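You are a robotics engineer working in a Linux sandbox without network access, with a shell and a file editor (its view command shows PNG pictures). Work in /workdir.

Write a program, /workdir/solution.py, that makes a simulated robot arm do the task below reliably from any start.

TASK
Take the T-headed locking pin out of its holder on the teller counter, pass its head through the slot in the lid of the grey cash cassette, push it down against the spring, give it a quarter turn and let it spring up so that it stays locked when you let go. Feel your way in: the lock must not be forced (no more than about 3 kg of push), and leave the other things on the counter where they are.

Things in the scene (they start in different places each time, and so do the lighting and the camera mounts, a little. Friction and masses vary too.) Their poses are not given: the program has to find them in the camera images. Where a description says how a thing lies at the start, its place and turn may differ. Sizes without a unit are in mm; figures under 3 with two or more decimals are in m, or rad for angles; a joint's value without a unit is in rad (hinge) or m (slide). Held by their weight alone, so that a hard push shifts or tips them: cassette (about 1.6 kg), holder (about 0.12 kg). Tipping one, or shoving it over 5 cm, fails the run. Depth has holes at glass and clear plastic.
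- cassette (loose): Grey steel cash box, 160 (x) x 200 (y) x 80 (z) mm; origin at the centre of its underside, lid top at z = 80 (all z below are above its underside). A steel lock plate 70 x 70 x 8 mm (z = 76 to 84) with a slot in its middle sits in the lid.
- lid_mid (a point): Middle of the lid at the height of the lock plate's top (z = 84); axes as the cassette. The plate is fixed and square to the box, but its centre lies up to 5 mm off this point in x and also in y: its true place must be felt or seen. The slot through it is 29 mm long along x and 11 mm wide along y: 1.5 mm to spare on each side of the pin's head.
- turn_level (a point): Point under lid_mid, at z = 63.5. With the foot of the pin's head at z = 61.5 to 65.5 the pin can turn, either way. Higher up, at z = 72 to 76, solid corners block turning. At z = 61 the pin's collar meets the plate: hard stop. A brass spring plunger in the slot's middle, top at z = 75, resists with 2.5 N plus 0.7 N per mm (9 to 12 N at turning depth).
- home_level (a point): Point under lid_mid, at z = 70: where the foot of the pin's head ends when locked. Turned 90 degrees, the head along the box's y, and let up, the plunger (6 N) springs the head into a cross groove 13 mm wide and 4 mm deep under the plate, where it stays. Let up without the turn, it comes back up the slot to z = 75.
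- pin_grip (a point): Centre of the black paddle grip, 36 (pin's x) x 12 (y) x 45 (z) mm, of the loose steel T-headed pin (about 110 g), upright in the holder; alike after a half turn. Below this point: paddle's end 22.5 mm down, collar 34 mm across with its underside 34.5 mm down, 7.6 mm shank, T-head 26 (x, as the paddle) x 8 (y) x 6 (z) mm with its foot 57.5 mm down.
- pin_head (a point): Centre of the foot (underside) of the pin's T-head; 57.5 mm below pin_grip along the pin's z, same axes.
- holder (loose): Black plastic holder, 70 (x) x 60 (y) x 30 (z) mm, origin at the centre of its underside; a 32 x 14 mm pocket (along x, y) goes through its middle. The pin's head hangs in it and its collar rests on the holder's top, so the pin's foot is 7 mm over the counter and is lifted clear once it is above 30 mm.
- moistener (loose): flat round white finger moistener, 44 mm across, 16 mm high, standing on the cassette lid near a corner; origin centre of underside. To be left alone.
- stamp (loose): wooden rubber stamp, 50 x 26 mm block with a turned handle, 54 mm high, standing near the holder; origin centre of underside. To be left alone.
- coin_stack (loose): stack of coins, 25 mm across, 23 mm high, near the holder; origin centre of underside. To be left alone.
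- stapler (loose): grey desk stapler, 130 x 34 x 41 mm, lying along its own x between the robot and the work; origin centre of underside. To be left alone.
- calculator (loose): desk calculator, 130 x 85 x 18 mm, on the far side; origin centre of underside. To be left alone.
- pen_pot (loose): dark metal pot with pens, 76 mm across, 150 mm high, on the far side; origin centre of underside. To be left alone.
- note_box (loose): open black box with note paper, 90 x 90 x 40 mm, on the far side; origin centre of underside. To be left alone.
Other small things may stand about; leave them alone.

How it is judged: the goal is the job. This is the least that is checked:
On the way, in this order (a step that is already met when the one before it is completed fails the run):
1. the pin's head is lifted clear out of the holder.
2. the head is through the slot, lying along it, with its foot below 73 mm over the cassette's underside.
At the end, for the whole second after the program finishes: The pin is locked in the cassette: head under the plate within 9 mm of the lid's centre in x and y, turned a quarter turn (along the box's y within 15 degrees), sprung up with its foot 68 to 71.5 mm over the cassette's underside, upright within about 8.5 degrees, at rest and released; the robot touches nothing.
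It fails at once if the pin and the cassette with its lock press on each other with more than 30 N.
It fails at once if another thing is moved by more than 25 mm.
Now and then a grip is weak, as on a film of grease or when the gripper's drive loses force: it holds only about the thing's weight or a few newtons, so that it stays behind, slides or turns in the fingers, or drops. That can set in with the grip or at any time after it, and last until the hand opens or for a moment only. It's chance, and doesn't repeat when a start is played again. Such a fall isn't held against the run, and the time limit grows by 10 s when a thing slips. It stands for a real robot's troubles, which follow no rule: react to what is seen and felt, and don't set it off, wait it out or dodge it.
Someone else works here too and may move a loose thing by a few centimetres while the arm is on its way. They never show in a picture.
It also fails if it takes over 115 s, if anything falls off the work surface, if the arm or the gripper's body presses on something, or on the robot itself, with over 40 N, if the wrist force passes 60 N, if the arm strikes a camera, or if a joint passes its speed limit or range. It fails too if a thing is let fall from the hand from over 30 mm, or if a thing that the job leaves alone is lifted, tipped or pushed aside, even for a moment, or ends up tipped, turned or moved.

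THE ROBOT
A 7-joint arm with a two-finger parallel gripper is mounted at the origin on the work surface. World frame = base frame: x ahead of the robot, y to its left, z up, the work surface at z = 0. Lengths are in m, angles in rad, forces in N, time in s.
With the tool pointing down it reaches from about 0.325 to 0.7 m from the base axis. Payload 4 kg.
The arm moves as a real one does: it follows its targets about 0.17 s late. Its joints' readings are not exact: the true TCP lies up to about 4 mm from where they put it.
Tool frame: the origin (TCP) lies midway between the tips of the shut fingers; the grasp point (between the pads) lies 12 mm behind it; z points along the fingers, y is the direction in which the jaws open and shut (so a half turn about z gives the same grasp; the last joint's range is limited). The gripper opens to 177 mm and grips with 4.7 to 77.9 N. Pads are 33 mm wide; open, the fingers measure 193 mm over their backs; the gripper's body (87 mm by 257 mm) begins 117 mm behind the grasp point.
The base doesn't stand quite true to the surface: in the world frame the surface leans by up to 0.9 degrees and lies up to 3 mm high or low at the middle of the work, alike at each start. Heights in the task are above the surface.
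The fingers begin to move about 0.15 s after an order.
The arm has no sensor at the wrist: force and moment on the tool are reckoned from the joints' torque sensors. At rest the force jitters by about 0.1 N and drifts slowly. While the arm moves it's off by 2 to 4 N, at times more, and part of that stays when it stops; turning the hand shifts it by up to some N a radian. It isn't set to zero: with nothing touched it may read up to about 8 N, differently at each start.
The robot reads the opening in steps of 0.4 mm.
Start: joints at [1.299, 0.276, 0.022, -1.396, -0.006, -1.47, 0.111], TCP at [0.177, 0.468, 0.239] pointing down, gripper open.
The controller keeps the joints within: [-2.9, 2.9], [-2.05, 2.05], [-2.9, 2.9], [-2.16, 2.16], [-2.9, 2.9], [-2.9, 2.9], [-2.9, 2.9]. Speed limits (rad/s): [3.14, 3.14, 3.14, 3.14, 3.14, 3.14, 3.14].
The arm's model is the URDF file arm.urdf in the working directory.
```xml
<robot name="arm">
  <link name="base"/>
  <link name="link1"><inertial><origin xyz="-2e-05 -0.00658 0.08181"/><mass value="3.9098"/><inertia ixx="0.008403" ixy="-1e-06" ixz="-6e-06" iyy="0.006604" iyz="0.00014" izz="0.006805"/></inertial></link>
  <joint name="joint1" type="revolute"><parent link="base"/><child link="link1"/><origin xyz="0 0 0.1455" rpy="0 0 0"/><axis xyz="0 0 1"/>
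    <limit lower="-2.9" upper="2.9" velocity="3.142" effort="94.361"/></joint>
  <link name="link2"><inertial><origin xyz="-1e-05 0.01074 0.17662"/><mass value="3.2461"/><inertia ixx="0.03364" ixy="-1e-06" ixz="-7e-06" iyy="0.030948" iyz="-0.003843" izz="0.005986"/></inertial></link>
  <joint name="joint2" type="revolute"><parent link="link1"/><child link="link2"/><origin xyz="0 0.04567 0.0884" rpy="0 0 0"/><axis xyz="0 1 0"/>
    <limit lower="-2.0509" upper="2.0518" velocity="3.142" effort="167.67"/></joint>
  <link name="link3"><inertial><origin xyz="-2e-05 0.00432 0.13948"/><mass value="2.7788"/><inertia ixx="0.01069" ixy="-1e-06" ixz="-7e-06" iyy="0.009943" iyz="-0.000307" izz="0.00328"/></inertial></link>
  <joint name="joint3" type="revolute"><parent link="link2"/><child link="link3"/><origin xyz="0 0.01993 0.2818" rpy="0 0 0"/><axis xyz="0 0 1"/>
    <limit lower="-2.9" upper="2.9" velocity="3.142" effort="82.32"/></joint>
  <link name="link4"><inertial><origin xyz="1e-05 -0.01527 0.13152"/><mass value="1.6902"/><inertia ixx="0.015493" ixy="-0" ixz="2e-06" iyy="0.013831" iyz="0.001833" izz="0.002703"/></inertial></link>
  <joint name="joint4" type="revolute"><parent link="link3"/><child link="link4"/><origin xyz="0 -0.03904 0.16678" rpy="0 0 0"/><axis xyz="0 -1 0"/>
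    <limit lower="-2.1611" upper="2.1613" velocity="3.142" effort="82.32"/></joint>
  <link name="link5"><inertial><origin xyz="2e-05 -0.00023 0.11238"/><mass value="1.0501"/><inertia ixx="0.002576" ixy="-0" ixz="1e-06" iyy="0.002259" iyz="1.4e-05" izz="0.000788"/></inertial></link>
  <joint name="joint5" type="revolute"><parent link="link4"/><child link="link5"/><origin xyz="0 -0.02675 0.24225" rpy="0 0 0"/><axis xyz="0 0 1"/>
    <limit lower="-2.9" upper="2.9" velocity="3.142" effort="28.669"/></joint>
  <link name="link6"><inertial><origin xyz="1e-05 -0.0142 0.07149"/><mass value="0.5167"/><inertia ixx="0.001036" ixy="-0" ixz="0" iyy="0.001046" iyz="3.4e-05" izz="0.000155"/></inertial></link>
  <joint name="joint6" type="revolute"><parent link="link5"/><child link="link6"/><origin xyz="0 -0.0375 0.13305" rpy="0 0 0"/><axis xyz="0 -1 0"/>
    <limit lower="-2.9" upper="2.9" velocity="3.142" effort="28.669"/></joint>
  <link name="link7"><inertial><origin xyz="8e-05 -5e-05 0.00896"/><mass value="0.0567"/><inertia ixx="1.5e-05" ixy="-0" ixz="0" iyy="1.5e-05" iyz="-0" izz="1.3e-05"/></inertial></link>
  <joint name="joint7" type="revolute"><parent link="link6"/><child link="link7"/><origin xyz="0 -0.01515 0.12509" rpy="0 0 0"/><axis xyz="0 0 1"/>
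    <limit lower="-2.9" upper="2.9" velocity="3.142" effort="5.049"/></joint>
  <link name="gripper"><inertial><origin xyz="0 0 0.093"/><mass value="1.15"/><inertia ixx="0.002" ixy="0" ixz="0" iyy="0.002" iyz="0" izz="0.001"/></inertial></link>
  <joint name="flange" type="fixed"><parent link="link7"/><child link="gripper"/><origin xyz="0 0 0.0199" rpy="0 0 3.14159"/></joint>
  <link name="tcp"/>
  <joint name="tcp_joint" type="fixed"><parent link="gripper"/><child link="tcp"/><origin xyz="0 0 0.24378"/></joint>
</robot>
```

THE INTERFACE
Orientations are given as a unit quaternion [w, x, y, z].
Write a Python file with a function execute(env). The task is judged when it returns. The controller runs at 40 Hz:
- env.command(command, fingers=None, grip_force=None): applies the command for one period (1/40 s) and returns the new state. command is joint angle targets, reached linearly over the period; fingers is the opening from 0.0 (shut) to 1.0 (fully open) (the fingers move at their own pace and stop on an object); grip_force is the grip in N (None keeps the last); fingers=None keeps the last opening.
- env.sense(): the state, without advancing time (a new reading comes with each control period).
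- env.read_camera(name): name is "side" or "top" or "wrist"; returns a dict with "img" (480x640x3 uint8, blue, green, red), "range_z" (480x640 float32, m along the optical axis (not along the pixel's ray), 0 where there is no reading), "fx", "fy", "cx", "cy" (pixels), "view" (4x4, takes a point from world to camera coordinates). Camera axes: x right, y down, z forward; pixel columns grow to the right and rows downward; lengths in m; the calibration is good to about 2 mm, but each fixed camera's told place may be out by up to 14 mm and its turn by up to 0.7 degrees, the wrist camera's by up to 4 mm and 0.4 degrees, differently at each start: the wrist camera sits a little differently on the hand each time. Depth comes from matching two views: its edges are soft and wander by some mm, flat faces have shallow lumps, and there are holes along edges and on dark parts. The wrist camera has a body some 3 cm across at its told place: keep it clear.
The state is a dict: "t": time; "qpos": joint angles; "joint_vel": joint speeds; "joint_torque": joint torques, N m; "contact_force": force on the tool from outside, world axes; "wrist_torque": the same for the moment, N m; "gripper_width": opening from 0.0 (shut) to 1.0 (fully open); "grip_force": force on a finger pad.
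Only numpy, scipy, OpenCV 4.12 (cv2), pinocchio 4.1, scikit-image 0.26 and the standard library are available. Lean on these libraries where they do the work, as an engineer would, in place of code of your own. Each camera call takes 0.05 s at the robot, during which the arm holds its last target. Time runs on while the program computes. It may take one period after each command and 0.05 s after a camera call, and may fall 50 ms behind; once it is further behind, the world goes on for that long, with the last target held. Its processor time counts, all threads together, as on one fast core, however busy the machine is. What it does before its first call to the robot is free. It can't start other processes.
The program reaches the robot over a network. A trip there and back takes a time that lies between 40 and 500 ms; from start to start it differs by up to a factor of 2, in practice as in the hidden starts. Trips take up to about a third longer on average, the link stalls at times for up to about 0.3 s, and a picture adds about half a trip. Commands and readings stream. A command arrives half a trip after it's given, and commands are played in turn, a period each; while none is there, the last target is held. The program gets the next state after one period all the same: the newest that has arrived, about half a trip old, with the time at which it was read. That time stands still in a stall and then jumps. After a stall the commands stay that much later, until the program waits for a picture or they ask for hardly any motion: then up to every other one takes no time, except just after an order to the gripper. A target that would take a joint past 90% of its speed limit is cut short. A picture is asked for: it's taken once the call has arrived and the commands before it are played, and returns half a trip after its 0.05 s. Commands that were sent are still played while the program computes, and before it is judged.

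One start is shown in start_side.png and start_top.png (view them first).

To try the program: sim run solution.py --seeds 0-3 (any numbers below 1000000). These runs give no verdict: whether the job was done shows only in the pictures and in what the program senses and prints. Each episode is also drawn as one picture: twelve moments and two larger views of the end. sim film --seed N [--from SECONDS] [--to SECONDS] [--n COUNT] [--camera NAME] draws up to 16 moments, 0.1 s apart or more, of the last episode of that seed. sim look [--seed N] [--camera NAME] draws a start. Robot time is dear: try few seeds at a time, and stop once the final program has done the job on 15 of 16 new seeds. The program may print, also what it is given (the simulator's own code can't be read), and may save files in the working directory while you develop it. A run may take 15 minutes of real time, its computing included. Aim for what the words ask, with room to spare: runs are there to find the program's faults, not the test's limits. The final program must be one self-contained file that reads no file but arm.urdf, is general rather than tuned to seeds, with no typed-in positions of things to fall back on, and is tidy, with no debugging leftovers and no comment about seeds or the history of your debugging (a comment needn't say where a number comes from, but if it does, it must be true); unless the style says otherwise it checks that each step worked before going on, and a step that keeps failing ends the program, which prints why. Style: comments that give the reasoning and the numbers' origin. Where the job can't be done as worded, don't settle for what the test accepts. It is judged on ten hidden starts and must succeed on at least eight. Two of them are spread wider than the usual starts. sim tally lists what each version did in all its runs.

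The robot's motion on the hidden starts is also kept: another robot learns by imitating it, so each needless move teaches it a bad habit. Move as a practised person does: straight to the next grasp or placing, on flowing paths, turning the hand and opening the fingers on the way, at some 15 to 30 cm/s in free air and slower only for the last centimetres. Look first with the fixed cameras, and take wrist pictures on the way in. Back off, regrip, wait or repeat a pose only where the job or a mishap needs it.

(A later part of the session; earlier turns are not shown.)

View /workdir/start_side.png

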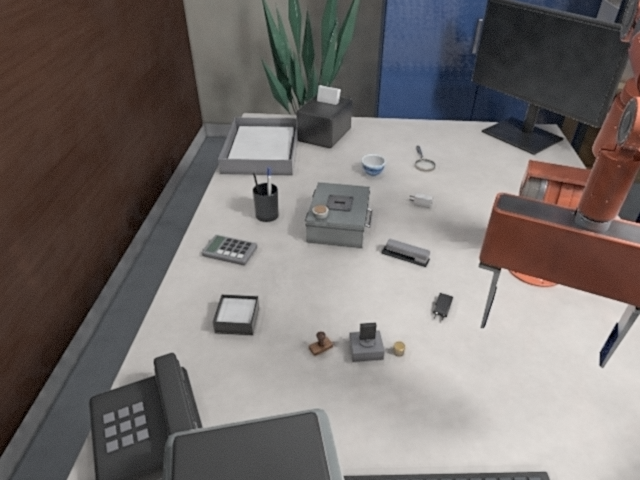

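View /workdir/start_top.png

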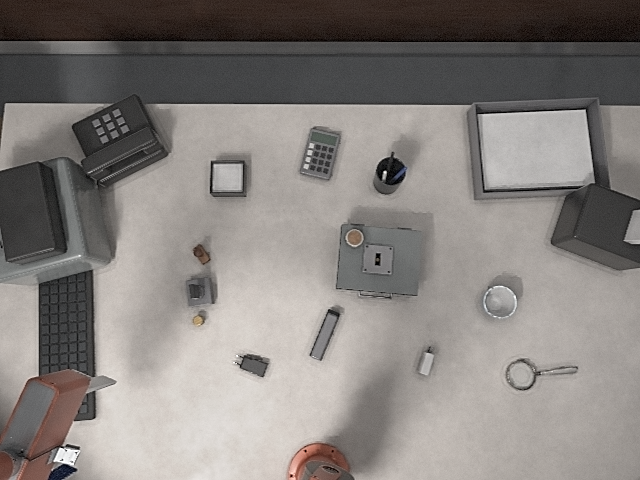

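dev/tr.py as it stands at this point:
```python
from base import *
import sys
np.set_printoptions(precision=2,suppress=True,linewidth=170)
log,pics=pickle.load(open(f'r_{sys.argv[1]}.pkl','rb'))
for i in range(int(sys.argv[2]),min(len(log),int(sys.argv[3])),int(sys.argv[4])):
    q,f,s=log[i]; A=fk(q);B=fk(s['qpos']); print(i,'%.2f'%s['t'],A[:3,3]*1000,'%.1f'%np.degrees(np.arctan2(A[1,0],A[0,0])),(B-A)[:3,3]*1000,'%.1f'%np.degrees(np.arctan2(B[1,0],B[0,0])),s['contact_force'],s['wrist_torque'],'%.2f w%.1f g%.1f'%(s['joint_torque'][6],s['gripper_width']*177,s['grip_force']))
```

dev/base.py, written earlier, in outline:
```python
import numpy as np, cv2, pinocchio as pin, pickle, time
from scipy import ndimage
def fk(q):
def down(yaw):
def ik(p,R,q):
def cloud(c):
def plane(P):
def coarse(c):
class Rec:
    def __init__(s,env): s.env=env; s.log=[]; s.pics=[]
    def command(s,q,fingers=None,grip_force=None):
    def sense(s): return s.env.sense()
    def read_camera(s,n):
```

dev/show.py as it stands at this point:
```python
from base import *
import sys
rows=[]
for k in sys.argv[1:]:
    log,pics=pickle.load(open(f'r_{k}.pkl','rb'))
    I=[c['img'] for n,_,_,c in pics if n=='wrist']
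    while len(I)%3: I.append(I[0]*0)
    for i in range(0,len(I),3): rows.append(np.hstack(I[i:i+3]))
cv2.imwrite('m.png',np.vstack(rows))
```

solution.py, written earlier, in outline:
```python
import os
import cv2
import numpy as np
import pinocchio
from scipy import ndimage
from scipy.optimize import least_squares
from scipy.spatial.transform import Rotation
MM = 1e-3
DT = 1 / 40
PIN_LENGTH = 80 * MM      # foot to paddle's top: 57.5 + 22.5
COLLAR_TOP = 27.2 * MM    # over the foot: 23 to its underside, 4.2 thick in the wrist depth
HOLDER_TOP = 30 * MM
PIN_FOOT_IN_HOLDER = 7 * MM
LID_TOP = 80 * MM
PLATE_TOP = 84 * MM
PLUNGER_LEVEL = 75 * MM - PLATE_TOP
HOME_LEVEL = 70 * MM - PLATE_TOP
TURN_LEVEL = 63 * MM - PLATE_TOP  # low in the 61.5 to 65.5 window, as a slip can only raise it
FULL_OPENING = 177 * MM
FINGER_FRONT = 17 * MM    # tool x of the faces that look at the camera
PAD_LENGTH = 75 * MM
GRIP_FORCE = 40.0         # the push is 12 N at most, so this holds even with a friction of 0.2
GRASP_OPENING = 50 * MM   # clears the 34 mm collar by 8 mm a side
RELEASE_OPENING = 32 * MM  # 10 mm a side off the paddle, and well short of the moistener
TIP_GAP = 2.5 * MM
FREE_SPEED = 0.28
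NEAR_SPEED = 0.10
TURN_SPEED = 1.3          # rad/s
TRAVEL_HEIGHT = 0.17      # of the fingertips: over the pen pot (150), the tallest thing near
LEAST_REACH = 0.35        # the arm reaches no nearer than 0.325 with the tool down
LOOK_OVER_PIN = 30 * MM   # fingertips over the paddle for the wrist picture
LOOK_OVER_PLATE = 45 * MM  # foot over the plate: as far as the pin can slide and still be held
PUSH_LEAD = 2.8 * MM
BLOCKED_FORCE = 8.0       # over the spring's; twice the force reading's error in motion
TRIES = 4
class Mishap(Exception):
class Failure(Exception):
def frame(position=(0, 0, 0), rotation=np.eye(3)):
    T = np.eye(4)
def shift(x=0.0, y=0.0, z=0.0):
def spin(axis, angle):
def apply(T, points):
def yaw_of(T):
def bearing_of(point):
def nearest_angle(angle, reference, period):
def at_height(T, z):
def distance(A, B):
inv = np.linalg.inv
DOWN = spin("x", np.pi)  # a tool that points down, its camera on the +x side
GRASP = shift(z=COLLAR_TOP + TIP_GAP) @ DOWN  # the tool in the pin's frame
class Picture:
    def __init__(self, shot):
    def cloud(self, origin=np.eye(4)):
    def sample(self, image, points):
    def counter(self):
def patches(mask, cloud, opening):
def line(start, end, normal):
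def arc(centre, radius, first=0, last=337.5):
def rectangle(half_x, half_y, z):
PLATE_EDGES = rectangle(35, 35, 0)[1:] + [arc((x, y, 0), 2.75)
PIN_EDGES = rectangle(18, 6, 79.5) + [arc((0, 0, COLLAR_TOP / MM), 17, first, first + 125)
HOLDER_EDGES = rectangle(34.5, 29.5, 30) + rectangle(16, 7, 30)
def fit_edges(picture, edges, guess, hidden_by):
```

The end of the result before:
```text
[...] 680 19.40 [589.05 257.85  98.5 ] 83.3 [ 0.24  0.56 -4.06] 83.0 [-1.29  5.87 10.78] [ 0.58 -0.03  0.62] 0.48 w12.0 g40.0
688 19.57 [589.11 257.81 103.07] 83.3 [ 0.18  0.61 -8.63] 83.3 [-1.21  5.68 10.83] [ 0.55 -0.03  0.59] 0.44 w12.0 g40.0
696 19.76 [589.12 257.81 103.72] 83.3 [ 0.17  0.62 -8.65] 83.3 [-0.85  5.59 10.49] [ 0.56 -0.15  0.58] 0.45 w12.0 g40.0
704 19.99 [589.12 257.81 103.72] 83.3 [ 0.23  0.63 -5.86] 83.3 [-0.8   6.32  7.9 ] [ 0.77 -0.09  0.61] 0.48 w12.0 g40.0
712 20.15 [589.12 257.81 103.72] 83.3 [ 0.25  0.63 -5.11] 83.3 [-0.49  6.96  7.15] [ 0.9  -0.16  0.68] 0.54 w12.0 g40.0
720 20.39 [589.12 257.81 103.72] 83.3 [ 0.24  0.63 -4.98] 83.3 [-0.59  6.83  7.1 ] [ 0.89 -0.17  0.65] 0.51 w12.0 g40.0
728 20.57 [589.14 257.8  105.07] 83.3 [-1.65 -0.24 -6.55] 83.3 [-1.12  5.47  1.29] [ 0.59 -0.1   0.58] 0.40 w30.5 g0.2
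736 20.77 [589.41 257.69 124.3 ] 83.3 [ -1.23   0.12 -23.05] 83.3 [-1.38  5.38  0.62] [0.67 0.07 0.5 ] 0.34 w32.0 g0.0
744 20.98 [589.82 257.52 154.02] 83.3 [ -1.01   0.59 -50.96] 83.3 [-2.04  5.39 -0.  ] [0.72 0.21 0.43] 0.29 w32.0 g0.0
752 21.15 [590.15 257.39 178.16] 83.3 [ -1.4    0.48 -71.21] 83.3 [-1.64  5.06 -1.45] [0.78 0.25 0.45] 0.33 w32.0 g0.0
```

```bash
cd /workdir; sim film --seed 8 --from 7.5 --to 11 --n 12; cd dev; python3 tr.py 9 235 400 3
```

View /workdir/pics/film_12_8.png

```text
picture: /workdir/pics/part_0_8.png
235 7.61 [ 552.39 -264.9    38.41] -9.7 [-0.15 -0.51  0.14] -9.7 [-0.95  3.68  3.2 ] [ 0.21  0.22 -0.19] 0.01 w49.4 g0.0
238 7.71 [ 552.39 -264.9    38.41] -9.7 [-0.18 -0.49  0.09] -9.7 [-1.03  3.75  3.24] [ 0.22  0.23 -0.18] -0.01 w34.5 g0.0
241 7.78 [ 552.39 -264.9    38.41] -9.7 [-0.21 -0.49  0.06] -9.7 [-0.91  3.74  3.18] [ 0.22  0.23 -0.18] -0.04 w20.3 g0.0
244 7.86 [ 552.39 -264.9    38.41] -9.7 [-0.21 -0.51  0.06] -9.8 [-1.    3.83  3.23] [ 0.24  0.22 -0.18] -0.00 w12.0 g40.0
247 7.93 [ 552.39 -264.9    38.84] -9.7 [-0.22 -0.5  -0.37] -9.8 [-0.97  3.8   3.31] [ 0.26  0.22 -0.18] 0.00 w12.0 g40.0
250 8.02 [ 552.41 -264.9    41.04] -9.7 [-0.22 -0.48 -2.57] -9.8 [-1.12  3.45  3.38] [ 0.17  0.25 -0.18] -0.00 w12.0 g40.0
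253 8.08 [ 552.46 -264.9    46.46] -9.7 [-0.24 -0.41 -7.99] -9.7 [-1.16  3.09  3.65] [ 0.18  0.28 -0.15] 0.03 w12.0 g7.1
256 8.16 [ 552.55 -264.9    55.56] -9.7 [ -0.31  -0.35 -17.09] -9.7 [-1.05  3.15  3.26] [ 0.18  0.25 -0.15] 0.03 w12.0 g2.5
259 8.23 [ 552.67 -264.89   67.47] -9.7 [ -0.38  -0.31 -28.98] -9.7 [-1.11  3.19  3.43] [ 0.17  0.26 -0.15] 0.02 w12.0 g2.4
262 8.28 [ 552.79 -264.87   80.62] -9.7 [ -0.51  -0.3  -42.14] -9.7 [-1.18  3.17  3.24] [ 0.16  0.26 -0.15] 0.01 w12.0 g2.4
265 8.34 [ 552.9  -264.41   93.98] -9.7 [ -0.6   -0.74 -55.5 ] -9.7 [-1.13  3.01  3.24] [ 0.16  0.24 -0.15] 0.03 w12.0 g2.4
268 8.46 [ 552.92 -262.05  107.46] -9.6 [ -1.59  -2.65 -68.93] -9.7 [-0.85  3.57  2.61] [ 0.18  0.16 -0.17] -0.07 w12.0 g2.4
271 8.53 [ 552.8  -256.25  121.17] -9.3 [ -3.22  -7.8  -80.9 ] -9.7 [-1.88  3.58  1.07] [ 0.17  0.24 -0.13] -0.10 w12.0 g2.4
274 8.62 [ 552.49 -246.52  135.12] -8.8 [ -2.39 -17.83 -84.93] -9.7 [-0.96  3.05  1.43] [ 0.21  0.15 -0.14] -0.18 w12.0 g2.4
277 8.69 [ 552.05 -233.59  148.81] -8.2 [ -0.77 -31.3  -86.74] -9.7 [-0.66  3.63  1.67] [ 0.18  0.12 -0.18] -0.38 w12.0 g2.4
280 8.72 [ 551.51 -218.44  160.69] -7.5 [  0.01 -46.57 -94.45] -9.7 [-0.51  3.82  1.49] [ 0.16  0.11 -0.21] -0.35 w12.0 g2.4
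283 8.79 [ 550.91 -201.48  169.15] -6.7 [  0.94 -63.61 -90.17] -9.7 [-1.5   3.67  1.89] [ 0.14  0.17 -0.15] -0.33 w12.0 g2.4
286 8.91 [ 550.24 -182.7   173.67] -5.8 [  1.72 -80.35 -74.1 ] -9.5 [-1.    4.88  1.36] [ 0.04  0.12 -0.27] -0.13 w3.3 g0.0
289 8.97 [ 549.55 -163.18  175.2 ] -4.9 [  2.32 -96.63 -65.07] -9.4 [0.12 3.87 2.1 ] [ 0.07  0.16 -0.3 ] -0.14 w1.1 g0.0
292 9.07 [ 548.93 -145.81  175.4 ] -4.1 [   2.74 -103.65  -46.88] -8.9 [0.1  2.2  2.22] [ 0.1   0.17 -0.19] -0.03 w0.4 g0.0
295 9.12 [ 548.49 -133.4   175.4 ] -3.5 [   3.62 -108.44  -37.37] -8.5 [1.03 1.97 1.92] [ 0.08  0.06 -0.18] -0.03 w0.4 g0.0
298 9.17 [ 548.26 -126.76  175.4 ] -3.2 [   3.53 -109.41  -31.48] -8.3 [0.11 2.45 1.61] [ 0.11  0.1  -0.16] -0.04 w0.4 g0.0
301 9.28 [ 548.18 -124.51  175.4 ] -3.1 [  3.95 -91.05 -14.71] -7.4 [-2.34  4.    2.33] [ 0.1   0.18 -0.15] 0.02 w0.4 g0.0
304 9.33 [ 548.17 -124.23  175.4 ] -3.1 [  5.12 -80.83  -8.34] -6.9 [-2.35  2.55  2.74] [ 0.04  0.1  -0.05] 0.14 w0.4 g0.0
```

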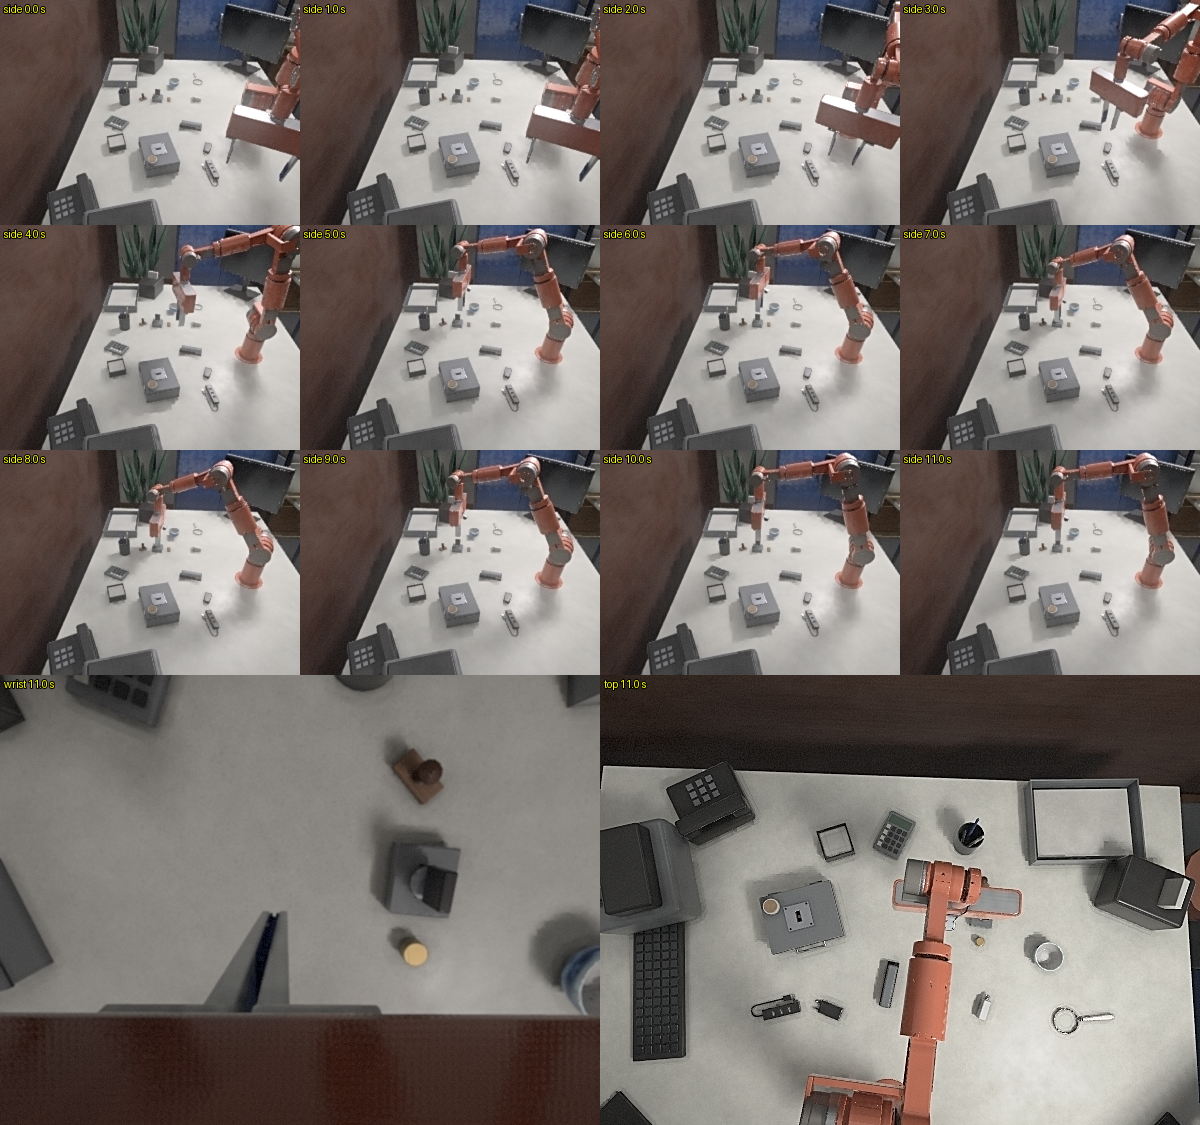

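```bash
cd /workdir; cat > dev/ex3.py <<'E'
import sys; sys.path.insert(0,'/workdir/dev'); sys.path.insert(0,'/workdir')
from base import Rec
from solution import *
def execute(env):
    env=Rec(env)
    try:
        j=Job(env); j.find_things(); j.look_at_pin(); j.grasp(); a=j.arm
        over=j.tool_for(LOOK_OVER_PLATE); share=[.45,.97,.7][int(j.pin[0,3]*1e4)%3]; D=distance(over,j.pin); print(share)
        def stop():
            if distance(a.target,j.pin)>share*D and a.opening<.013: a.fingers(.016)
            return a.opening>.014
        a.move(*a.route(over,over[2,3]+.015,rise=j.pin@shift(z=.08)@GRASP),stop=stop)
        a.fingers(.07); a.wait_for(lambda:0,.8)
        p=j.pin[:3,3]+share*(over[:3,3]-j.pin[:3,3])
        a.move((frame((p[0]-.03,p[1],.22),a.target[:3,:3]),.2)); j.look(); a.picture('side')
    finally: env.save()
E
sim run dev/ex3.py --seeds 9-12; cd dev; python3 show.py 11 12 13 14
```

View /workdir/dev/m.png

```text
seed 9: ran (12.87 s, 0.12 s of it while the program computed)
  peaks (forces smoothed over 0.04 s; joint_speed as a share of its limit): {'wrist_N': 2.73, 'joint_speed': 0.18}
  printed:
       cam [ 0.48  2.13 -0.68]
       pin off [-8.8  5.9  2.2] -0.5 [0.587 0.123 0.009]
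      6.7 s  pin gripped
    0.97
    saved 11
seed 10: ran (13.66 s, 0.06 s of it while the program computed)
  peaks (forces smoothed over 0.04 s; joint_speed as a share of its limit): {'wrist_N': 2.8, 'joint_speed': 0.34}
  printed:
       cam [-1.68 -1.59  2.65]
       pin off [8.7 4.5 2.9] -5.6 [ 0.509 -0.201  0.01 ]
      6.9 s  pin gripped
    0.97
    saved 13
seed 11: ran (14.67 s, 0.07 s of it while the program computed)
  peaks (forces smoothed over 0.04 s; joint_speed as a share of its limit): {'wrist_N': 3.15, 'joint_speed': 0.26}
  printed:
       cam [-2.81  1.61  2.18]
       pin off [16.4 14.6  3.4] 2.7 [ 0.398 -0.24   0.01 ]
      7.3 s  pin gripped
    0.7
    saved 14
seed 12: ran (12.84 s, 0.06 s of it while the program computed)
  peaks (forces smoothed over 0.04 s; joint_speed as a share of its limit): {'wrist_N': 3.07, 'joint_speed': 0.2}
  printed:
       cam [ 1.61  0.48 -2.78]
       pin off [ 3.9 -4.1  2.9] -12.3 [0.528 0.252 0.01 ]
      5.9 s  pin gripped
    0.97
    saved 12
seed 9 drawn, picture: /workdir/pics/film_16_9.png
seed 10 drawn, picture: /workdir/pics/film_16_10.png
seed 11 drawn, picture: /workdir/pics/film_16_11.png
seed 12 drawn, picture: /workdir/pics/film_16_12.png
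4 run
```

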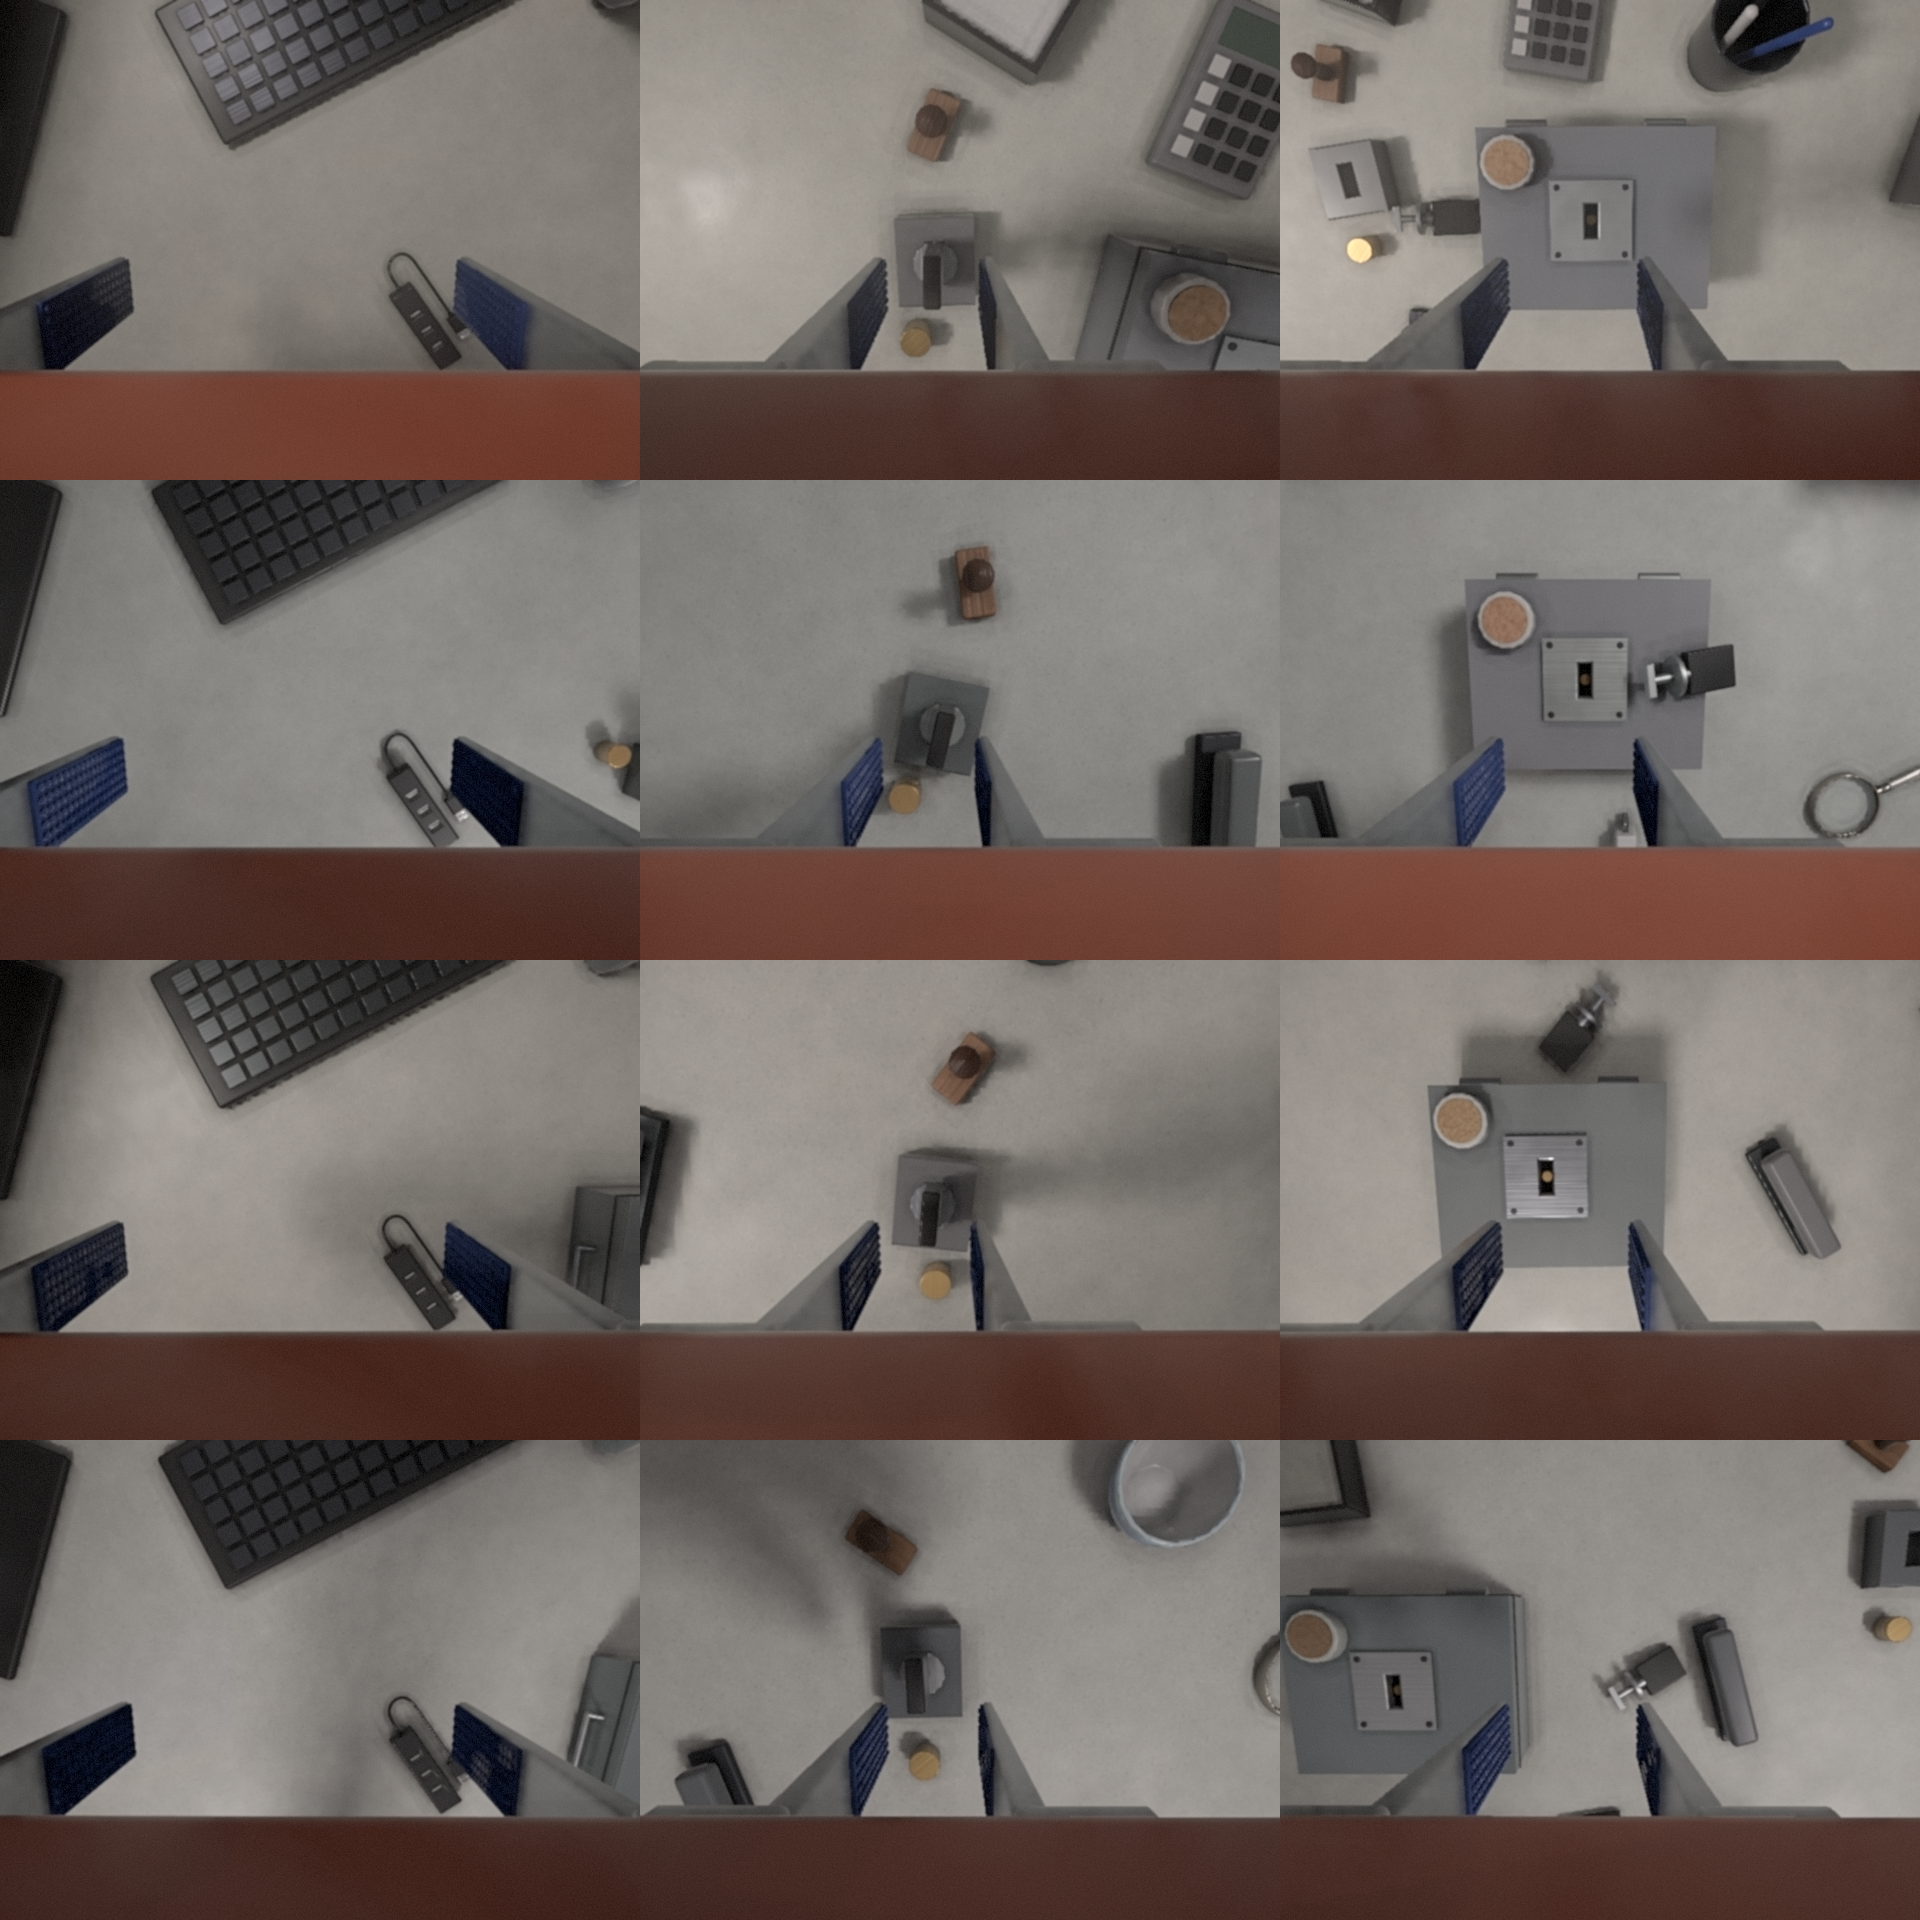

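```bash
cd /workdir/dev; cat > fallen.py <<'E'
import sys; sys.path.insert(0,'/workdir')
from solution import *

def pin_surface():
    """Points on the pin's surface with their normals, and points in the air just beside them.

    The air points lie in the plane of a face, so the face itself can't hide them."""
    skin, air = [], []
    for side in (1, -1):
        wide, narrow, up = (0, side, 0), (side, 0, 0), (0, 0, 1)
        for s in (38, 47, 57, 67, 77):  # paddle
            skin += [(x, 6 * side, s, *wide) for x in (-15, 0, 15)] + [(18 * side, y, s, *narrow) for y in (-3, 3)]
            air += [(x, 6 * side, s, *wide) for x in (-22, 22)] + [(18 * side, y, s, *narrow) for y in (-10, 10)]
        air += [(x, 6 * side, 84, *wide) for x in (-13, 0, 13)] + [(18 * side, y, 84, *narrow) for y in (-3, 3)]
        skin += [(x, 3 * side, 80, *up) for x in (-15, -5, 5, 15)]
        air += [(x, 10 * side, 80, *up) for x in (-12, 0, 12)] + [(22 * side, 0, 80, *up)]
        skin += [(x, 4 * side, 3, *wide) for x in (-10, -5, 0, 5, 10)] + [(13 * side, 0, 3, *narrow)]  # head
        air += [(x, 4 * side, -4, *wide) for x in (-8, 0, 8)] + [(13 * side, 0, -4, *narrow)]
        for s in (11, 16):  # shank
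            skin += [(0, 3.8 * side, s, *wide), (3.8 * side, 0, s, *narrow)]
            air += [(x, 3.8 * side, s, *wide) for x in (-9, 9)] + [(3.8 * side, y, s, *narrow) for y in (-9, 9)]
    for angle in np.radians(np.arange(0, 360, 18)):  # collar
        c, s = np.cos(angle), np.sin(angle)
        skin.append((17 * c, 17 * s, 25, c, s, 0))
        air.append((17 * c, 17 * s, 18, c, s, 0))
        if abs(s) > 0.7:
            skin.append((14 * c, 14 * s, COLLAR_TOP / MM, 0, 0, 1))
    rows = np.array(skin + air)
    return rows[:, :3] * MM, rows[:, 3:], np.arange(len(rows)) < len(skin)

PIN_SURFACE = pin_surface()

def pin_match(picture, poses, tolerance):
    """How well each of a stack of pin poses explains the depth, from 0 to 1."""
    points, normals, on_skin = PIN_SURFACE
    turns = poses[:, :3, :3].transpose(0, 2, 1)
    seen, depth = picture.sample(picture.depth, points @ turns + poses[:, None, :3, 3])
    eye = np.einsum("ni,nji->nj", picture.pose[:3, 3] - poses[:, :3, 3], turns)
    facing = np.clip(eye / np.linalg.norm(eye, axis=1, keepdims=True) @ normals.T - 0.3, 0, 1)
    beyond = seen - depth
    fits = np.where(on_skin, 1 / (1 + (beyond / tolerance) ** 2), np.clip(beyond / (5 * MM), 0, 1))
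    skin, air = ((fits * facing * part).sum(1) / ((facing * part).sum(1) + 1e-6) for part in (on_skin, ~on_skin))
    return skin * air

def refine_pin(picture, pose, spread=5 * MM):
    """The best pin pose near a guess, and its match, by a shrinking random search."""
    random = np.random.default_rng(0)
    middle = shift(z=PIN_LENGTH / 2)
    for size in spread * 0.82 ** np.arange(14):
        moves = random.normal(size=(200, 6)) * size * [1, 1, 1, 30, 30, 50]
        steps = np.tile(np.eye(4), (200, 1, 1))
        steps[:, :3, 3], steps[:, :3, :3] = moves[:, :3], Rotation.from_rotvec(moves[:, 3:]).as_matrix()
        scores = pin_match(picture, pose @ middle @ steps @ inv(middle), 1.5 * MM + size)
        best = moves[np.argsort(scores)[-12:]].mean(0)
        pose = pose @ middle @ frame(best[:3], pinocchio.exp3(best[3:])) @ inv(middle)
    return pose, pin_match(picture, pose[None], 2 * MM)[0]

def find_fallen_pin(picture):
    height = picture.cloud(picture.counter())[..., 2].copy()
    proud = cv2.morphologyEx(height, cv2.MORPH_TOPHAT, np.ones((15, 15)))
    crest = (proud > 5 * MM) & (height > 0.025) & (height < 0.17) & (height > cv2.dilate(height, np.ones((9, 9))) - 1.5 * MM)
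    seeds = picture.cloud()[crest]
    seeds = seeds[np.unique(np.round(seeds / (5 * MM)), axis=0, return_index=True)[1]]
    rests = [spin("x", np.radians(90 + dip)) @ shift(0, -17 * MM, -25 * MM) for dip in (12, -8, 30)]
    rests += [spin("y", np.pi / 2) @ shift(17 * MM, 0, -25 * MM), shift(z=-PIN_LENGTH)]
    shapes = np.array([spin("z", yaw) @ rest for rest in rests for yaw in np.radians(np.arange(0, 360, 15))])
    found = []
    for seed in seeds:
        poses = shift(*seed) @ shapes
        scores = pin_match(picture, poses, 5 * MM)
        found.append((scores.max(), poses[scores.argmax()]))
    found.sort(key=lambda f: -f[0]); print(len(seeds))
    out=[]
    for sc,p in found:
        if all(np.linalg.norm((p@shift(z=.04)-q@shift(z=.04))[:3,3])>.012 for q in out):
            out.append(p)
        if len(out)==6: break
    res=[refine_pin(picture,p) for p in out]
    for p,(r,s) in zip(out,res): print('  ',pin_match(picture,p[None],.005).round(2),round(s,2),r[:3,3].round(3),np.degrees(np.arcsin(r[2,:3])).round(1))
    return max(res,key=lambda r:r[1])

if __name__=='__main__':
    import pickle,time
    R=[]
    for k,j in ((11,-2),(12,-2),(13,-2),(14,-2),(2,-1),(2,2)):
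        log,pics=pickle.load(open(f'r_{k}.pkl','rb')); c=pics[j][3]; p=Picture(c); t=time.time(); T,s=find_fallen_pin(p); print(time.time()-t)
        L=apply(inv(p.pose)@T,PIN_SURFACE[0]); uv=L[:,:2]/L[:,2:]*p.focal+p.centre; m=uv.mean(0).astype(int)
        d=cv2.applyColorMap(np.clip((L[:,2].mean()+.03-p.depth)/.05*255,0,255).astype('u1'),cv2.COLORMAP_TURBO); d[~p.valid]=0
        col=[]
        for a in (cv2.convertScaleAbs(c['img'],alpha=1.5),d):
            im=cv2.resize(cv2.getRectSubPix(a,(131,131),tuple(map(float,m))),None,fx=3,fy=3)
            for q,o in zip((uv-m+65.5)*3,PIN_SURFACE[2]):
                if o: cv2.circle(im,tuple(q.astype(int).tolist()),1,(255,0,255),-1)
            col.append(im)
        R.append(np.vstack(col))
    cv2.imwrite('m.png',np.hstack(R))
E
OMP_NUM_THREADS=1 python3 fallen.py
```

View /workdir/dev/m.png

```text
99
   [0.7] 0.73 [0.561 0.076 0.025] [ -1.7  78.4 -11.4]
   [0.63] 0.61 [ 0.715 -0.388  0.022] [-82.4   7.6   0.5]
   [0.59] 0.7 [0.628 0.081 0.016] [-78.4  11.6  -0.1]
   [0.51] 0.57 [ 0.737 -0.387  0.012] [-79.8  -0.2  10.2]
   [0.49] 0.52 [ 0.743 -0.178  0.065] [-86.4  -3.6  -0.2]
   [0.46] 0.49 [0.713 0.129 0.033] [22.1 66.6 -7.2]
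0.3094489574432373
31
   [0.59] 0.93 [ 0.464 -0.335  0.111] [  3.2  70.6 -19.1]
   [0.49] 0.53 [ 0.356 -0.353  0.072] [-83.2   6.3  -2.4]
   [0.4] 0.39 [ 0.458 -0.365  0.11 ] [  5.6  68.2 -21. ]
   [0.39] 0.36 [ 0.386 -0.259  0.071] [-85.7   4.1   1.2]
   [0.39] 0.41 [ 0.488 -0.168  0.072] [-75.2 -14.7  -1.7]
   [0.38] 0.41 [ 0.462 -0.314  0.086] [-0.4 83.5  6.5]
0.21426892280578613
36
   [0.94] 0.9 [0.645 0.135 0.019] [ -1.   79.4 -10.5]
   [0.53] 0.46 [0.655 0.118 0.005] [ 2.8 84.6  4.6]
   [0.53] 0.64 [0.523 0.105 0.064] [-76.8  13.1  -1.7]
   [0.49] 0.48 [0.581 0.145 0.061] [-72.7  17.1   2.2]
   [0.49] 0.65 [0.466 0.033 0.023] [-60.3  29.7   1.1]
   [0.46] 0.54 [0.568 0.121 0.063] [-80.1  -9.9  -0.5]
0.2262887954711914
71
   [0.94] 0.88 [0.391 0.083 0.022] [ -0.5  79.  -11. ]
   [0.54] 0.51 [0.67  0.189 0.019] [-8.4 80.9  3.4]
   [0.54] 0.64 [ 0.398 -0.181  0.013] [-72.3  17.7   0.7]
   [0.53] 0.43 [0.703 0.177 0.018] [-2.8 84.2  5.1]
   [0.51] 0.66 [ 0.429 -0.042  0.024] [-60.2  29.7   2. ]
   [0.49] 0.41 [0.693 0.182 0.018] [-1.5 84.6  5.2]
0.27819204330444336
28
   [0.62] 0.94 [ 0.507 -0.285  0.074] [ 0.2  1.4 88.6]
   [0.6] 0.59 [ 0.742 -0.205  0.047] [-76.6  13.4   0.7]
   [0.49] 0.74 [ 0.33  -0.286  0.026] [-66.5  23.4  -2.7]
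   [0.46] 0.4 [ 0.233 -0.265  0.032] [-79.3   3.5 -10.1]
   [0.46] 0.53 [ 0.743 -0.188  0.04 ] [-83.4  -1.9   6.4]
   [0.41] 0.4 [ 0.401 -0.237  0.07 ] [-74.3  15.5  -1.9]
0.23484253883361816
40
   [0.69] 0.94 [0.412 0.26  0.013] [-1.6  1.4 87.9]
   [0.63] 0.64 [0.4   0.007 0.026] [-70.9 -19.   -0.5]
   [0.58] 0.93 [0.412 0.26  0.013] [ 1.6 -1.6 87.8]
   [0.51] 0.63 [0.423 0.25  0.009] [ 5.9  1.7 83.9]
   [0.49] 0.44 [0.346 0.013 0.01 ] [-79.6   9.5   4.1]
   [0.45] 0.45 [0.37  0.01  0.014] [-80.3  -3.1   9.2]
0.23486089706420898
```

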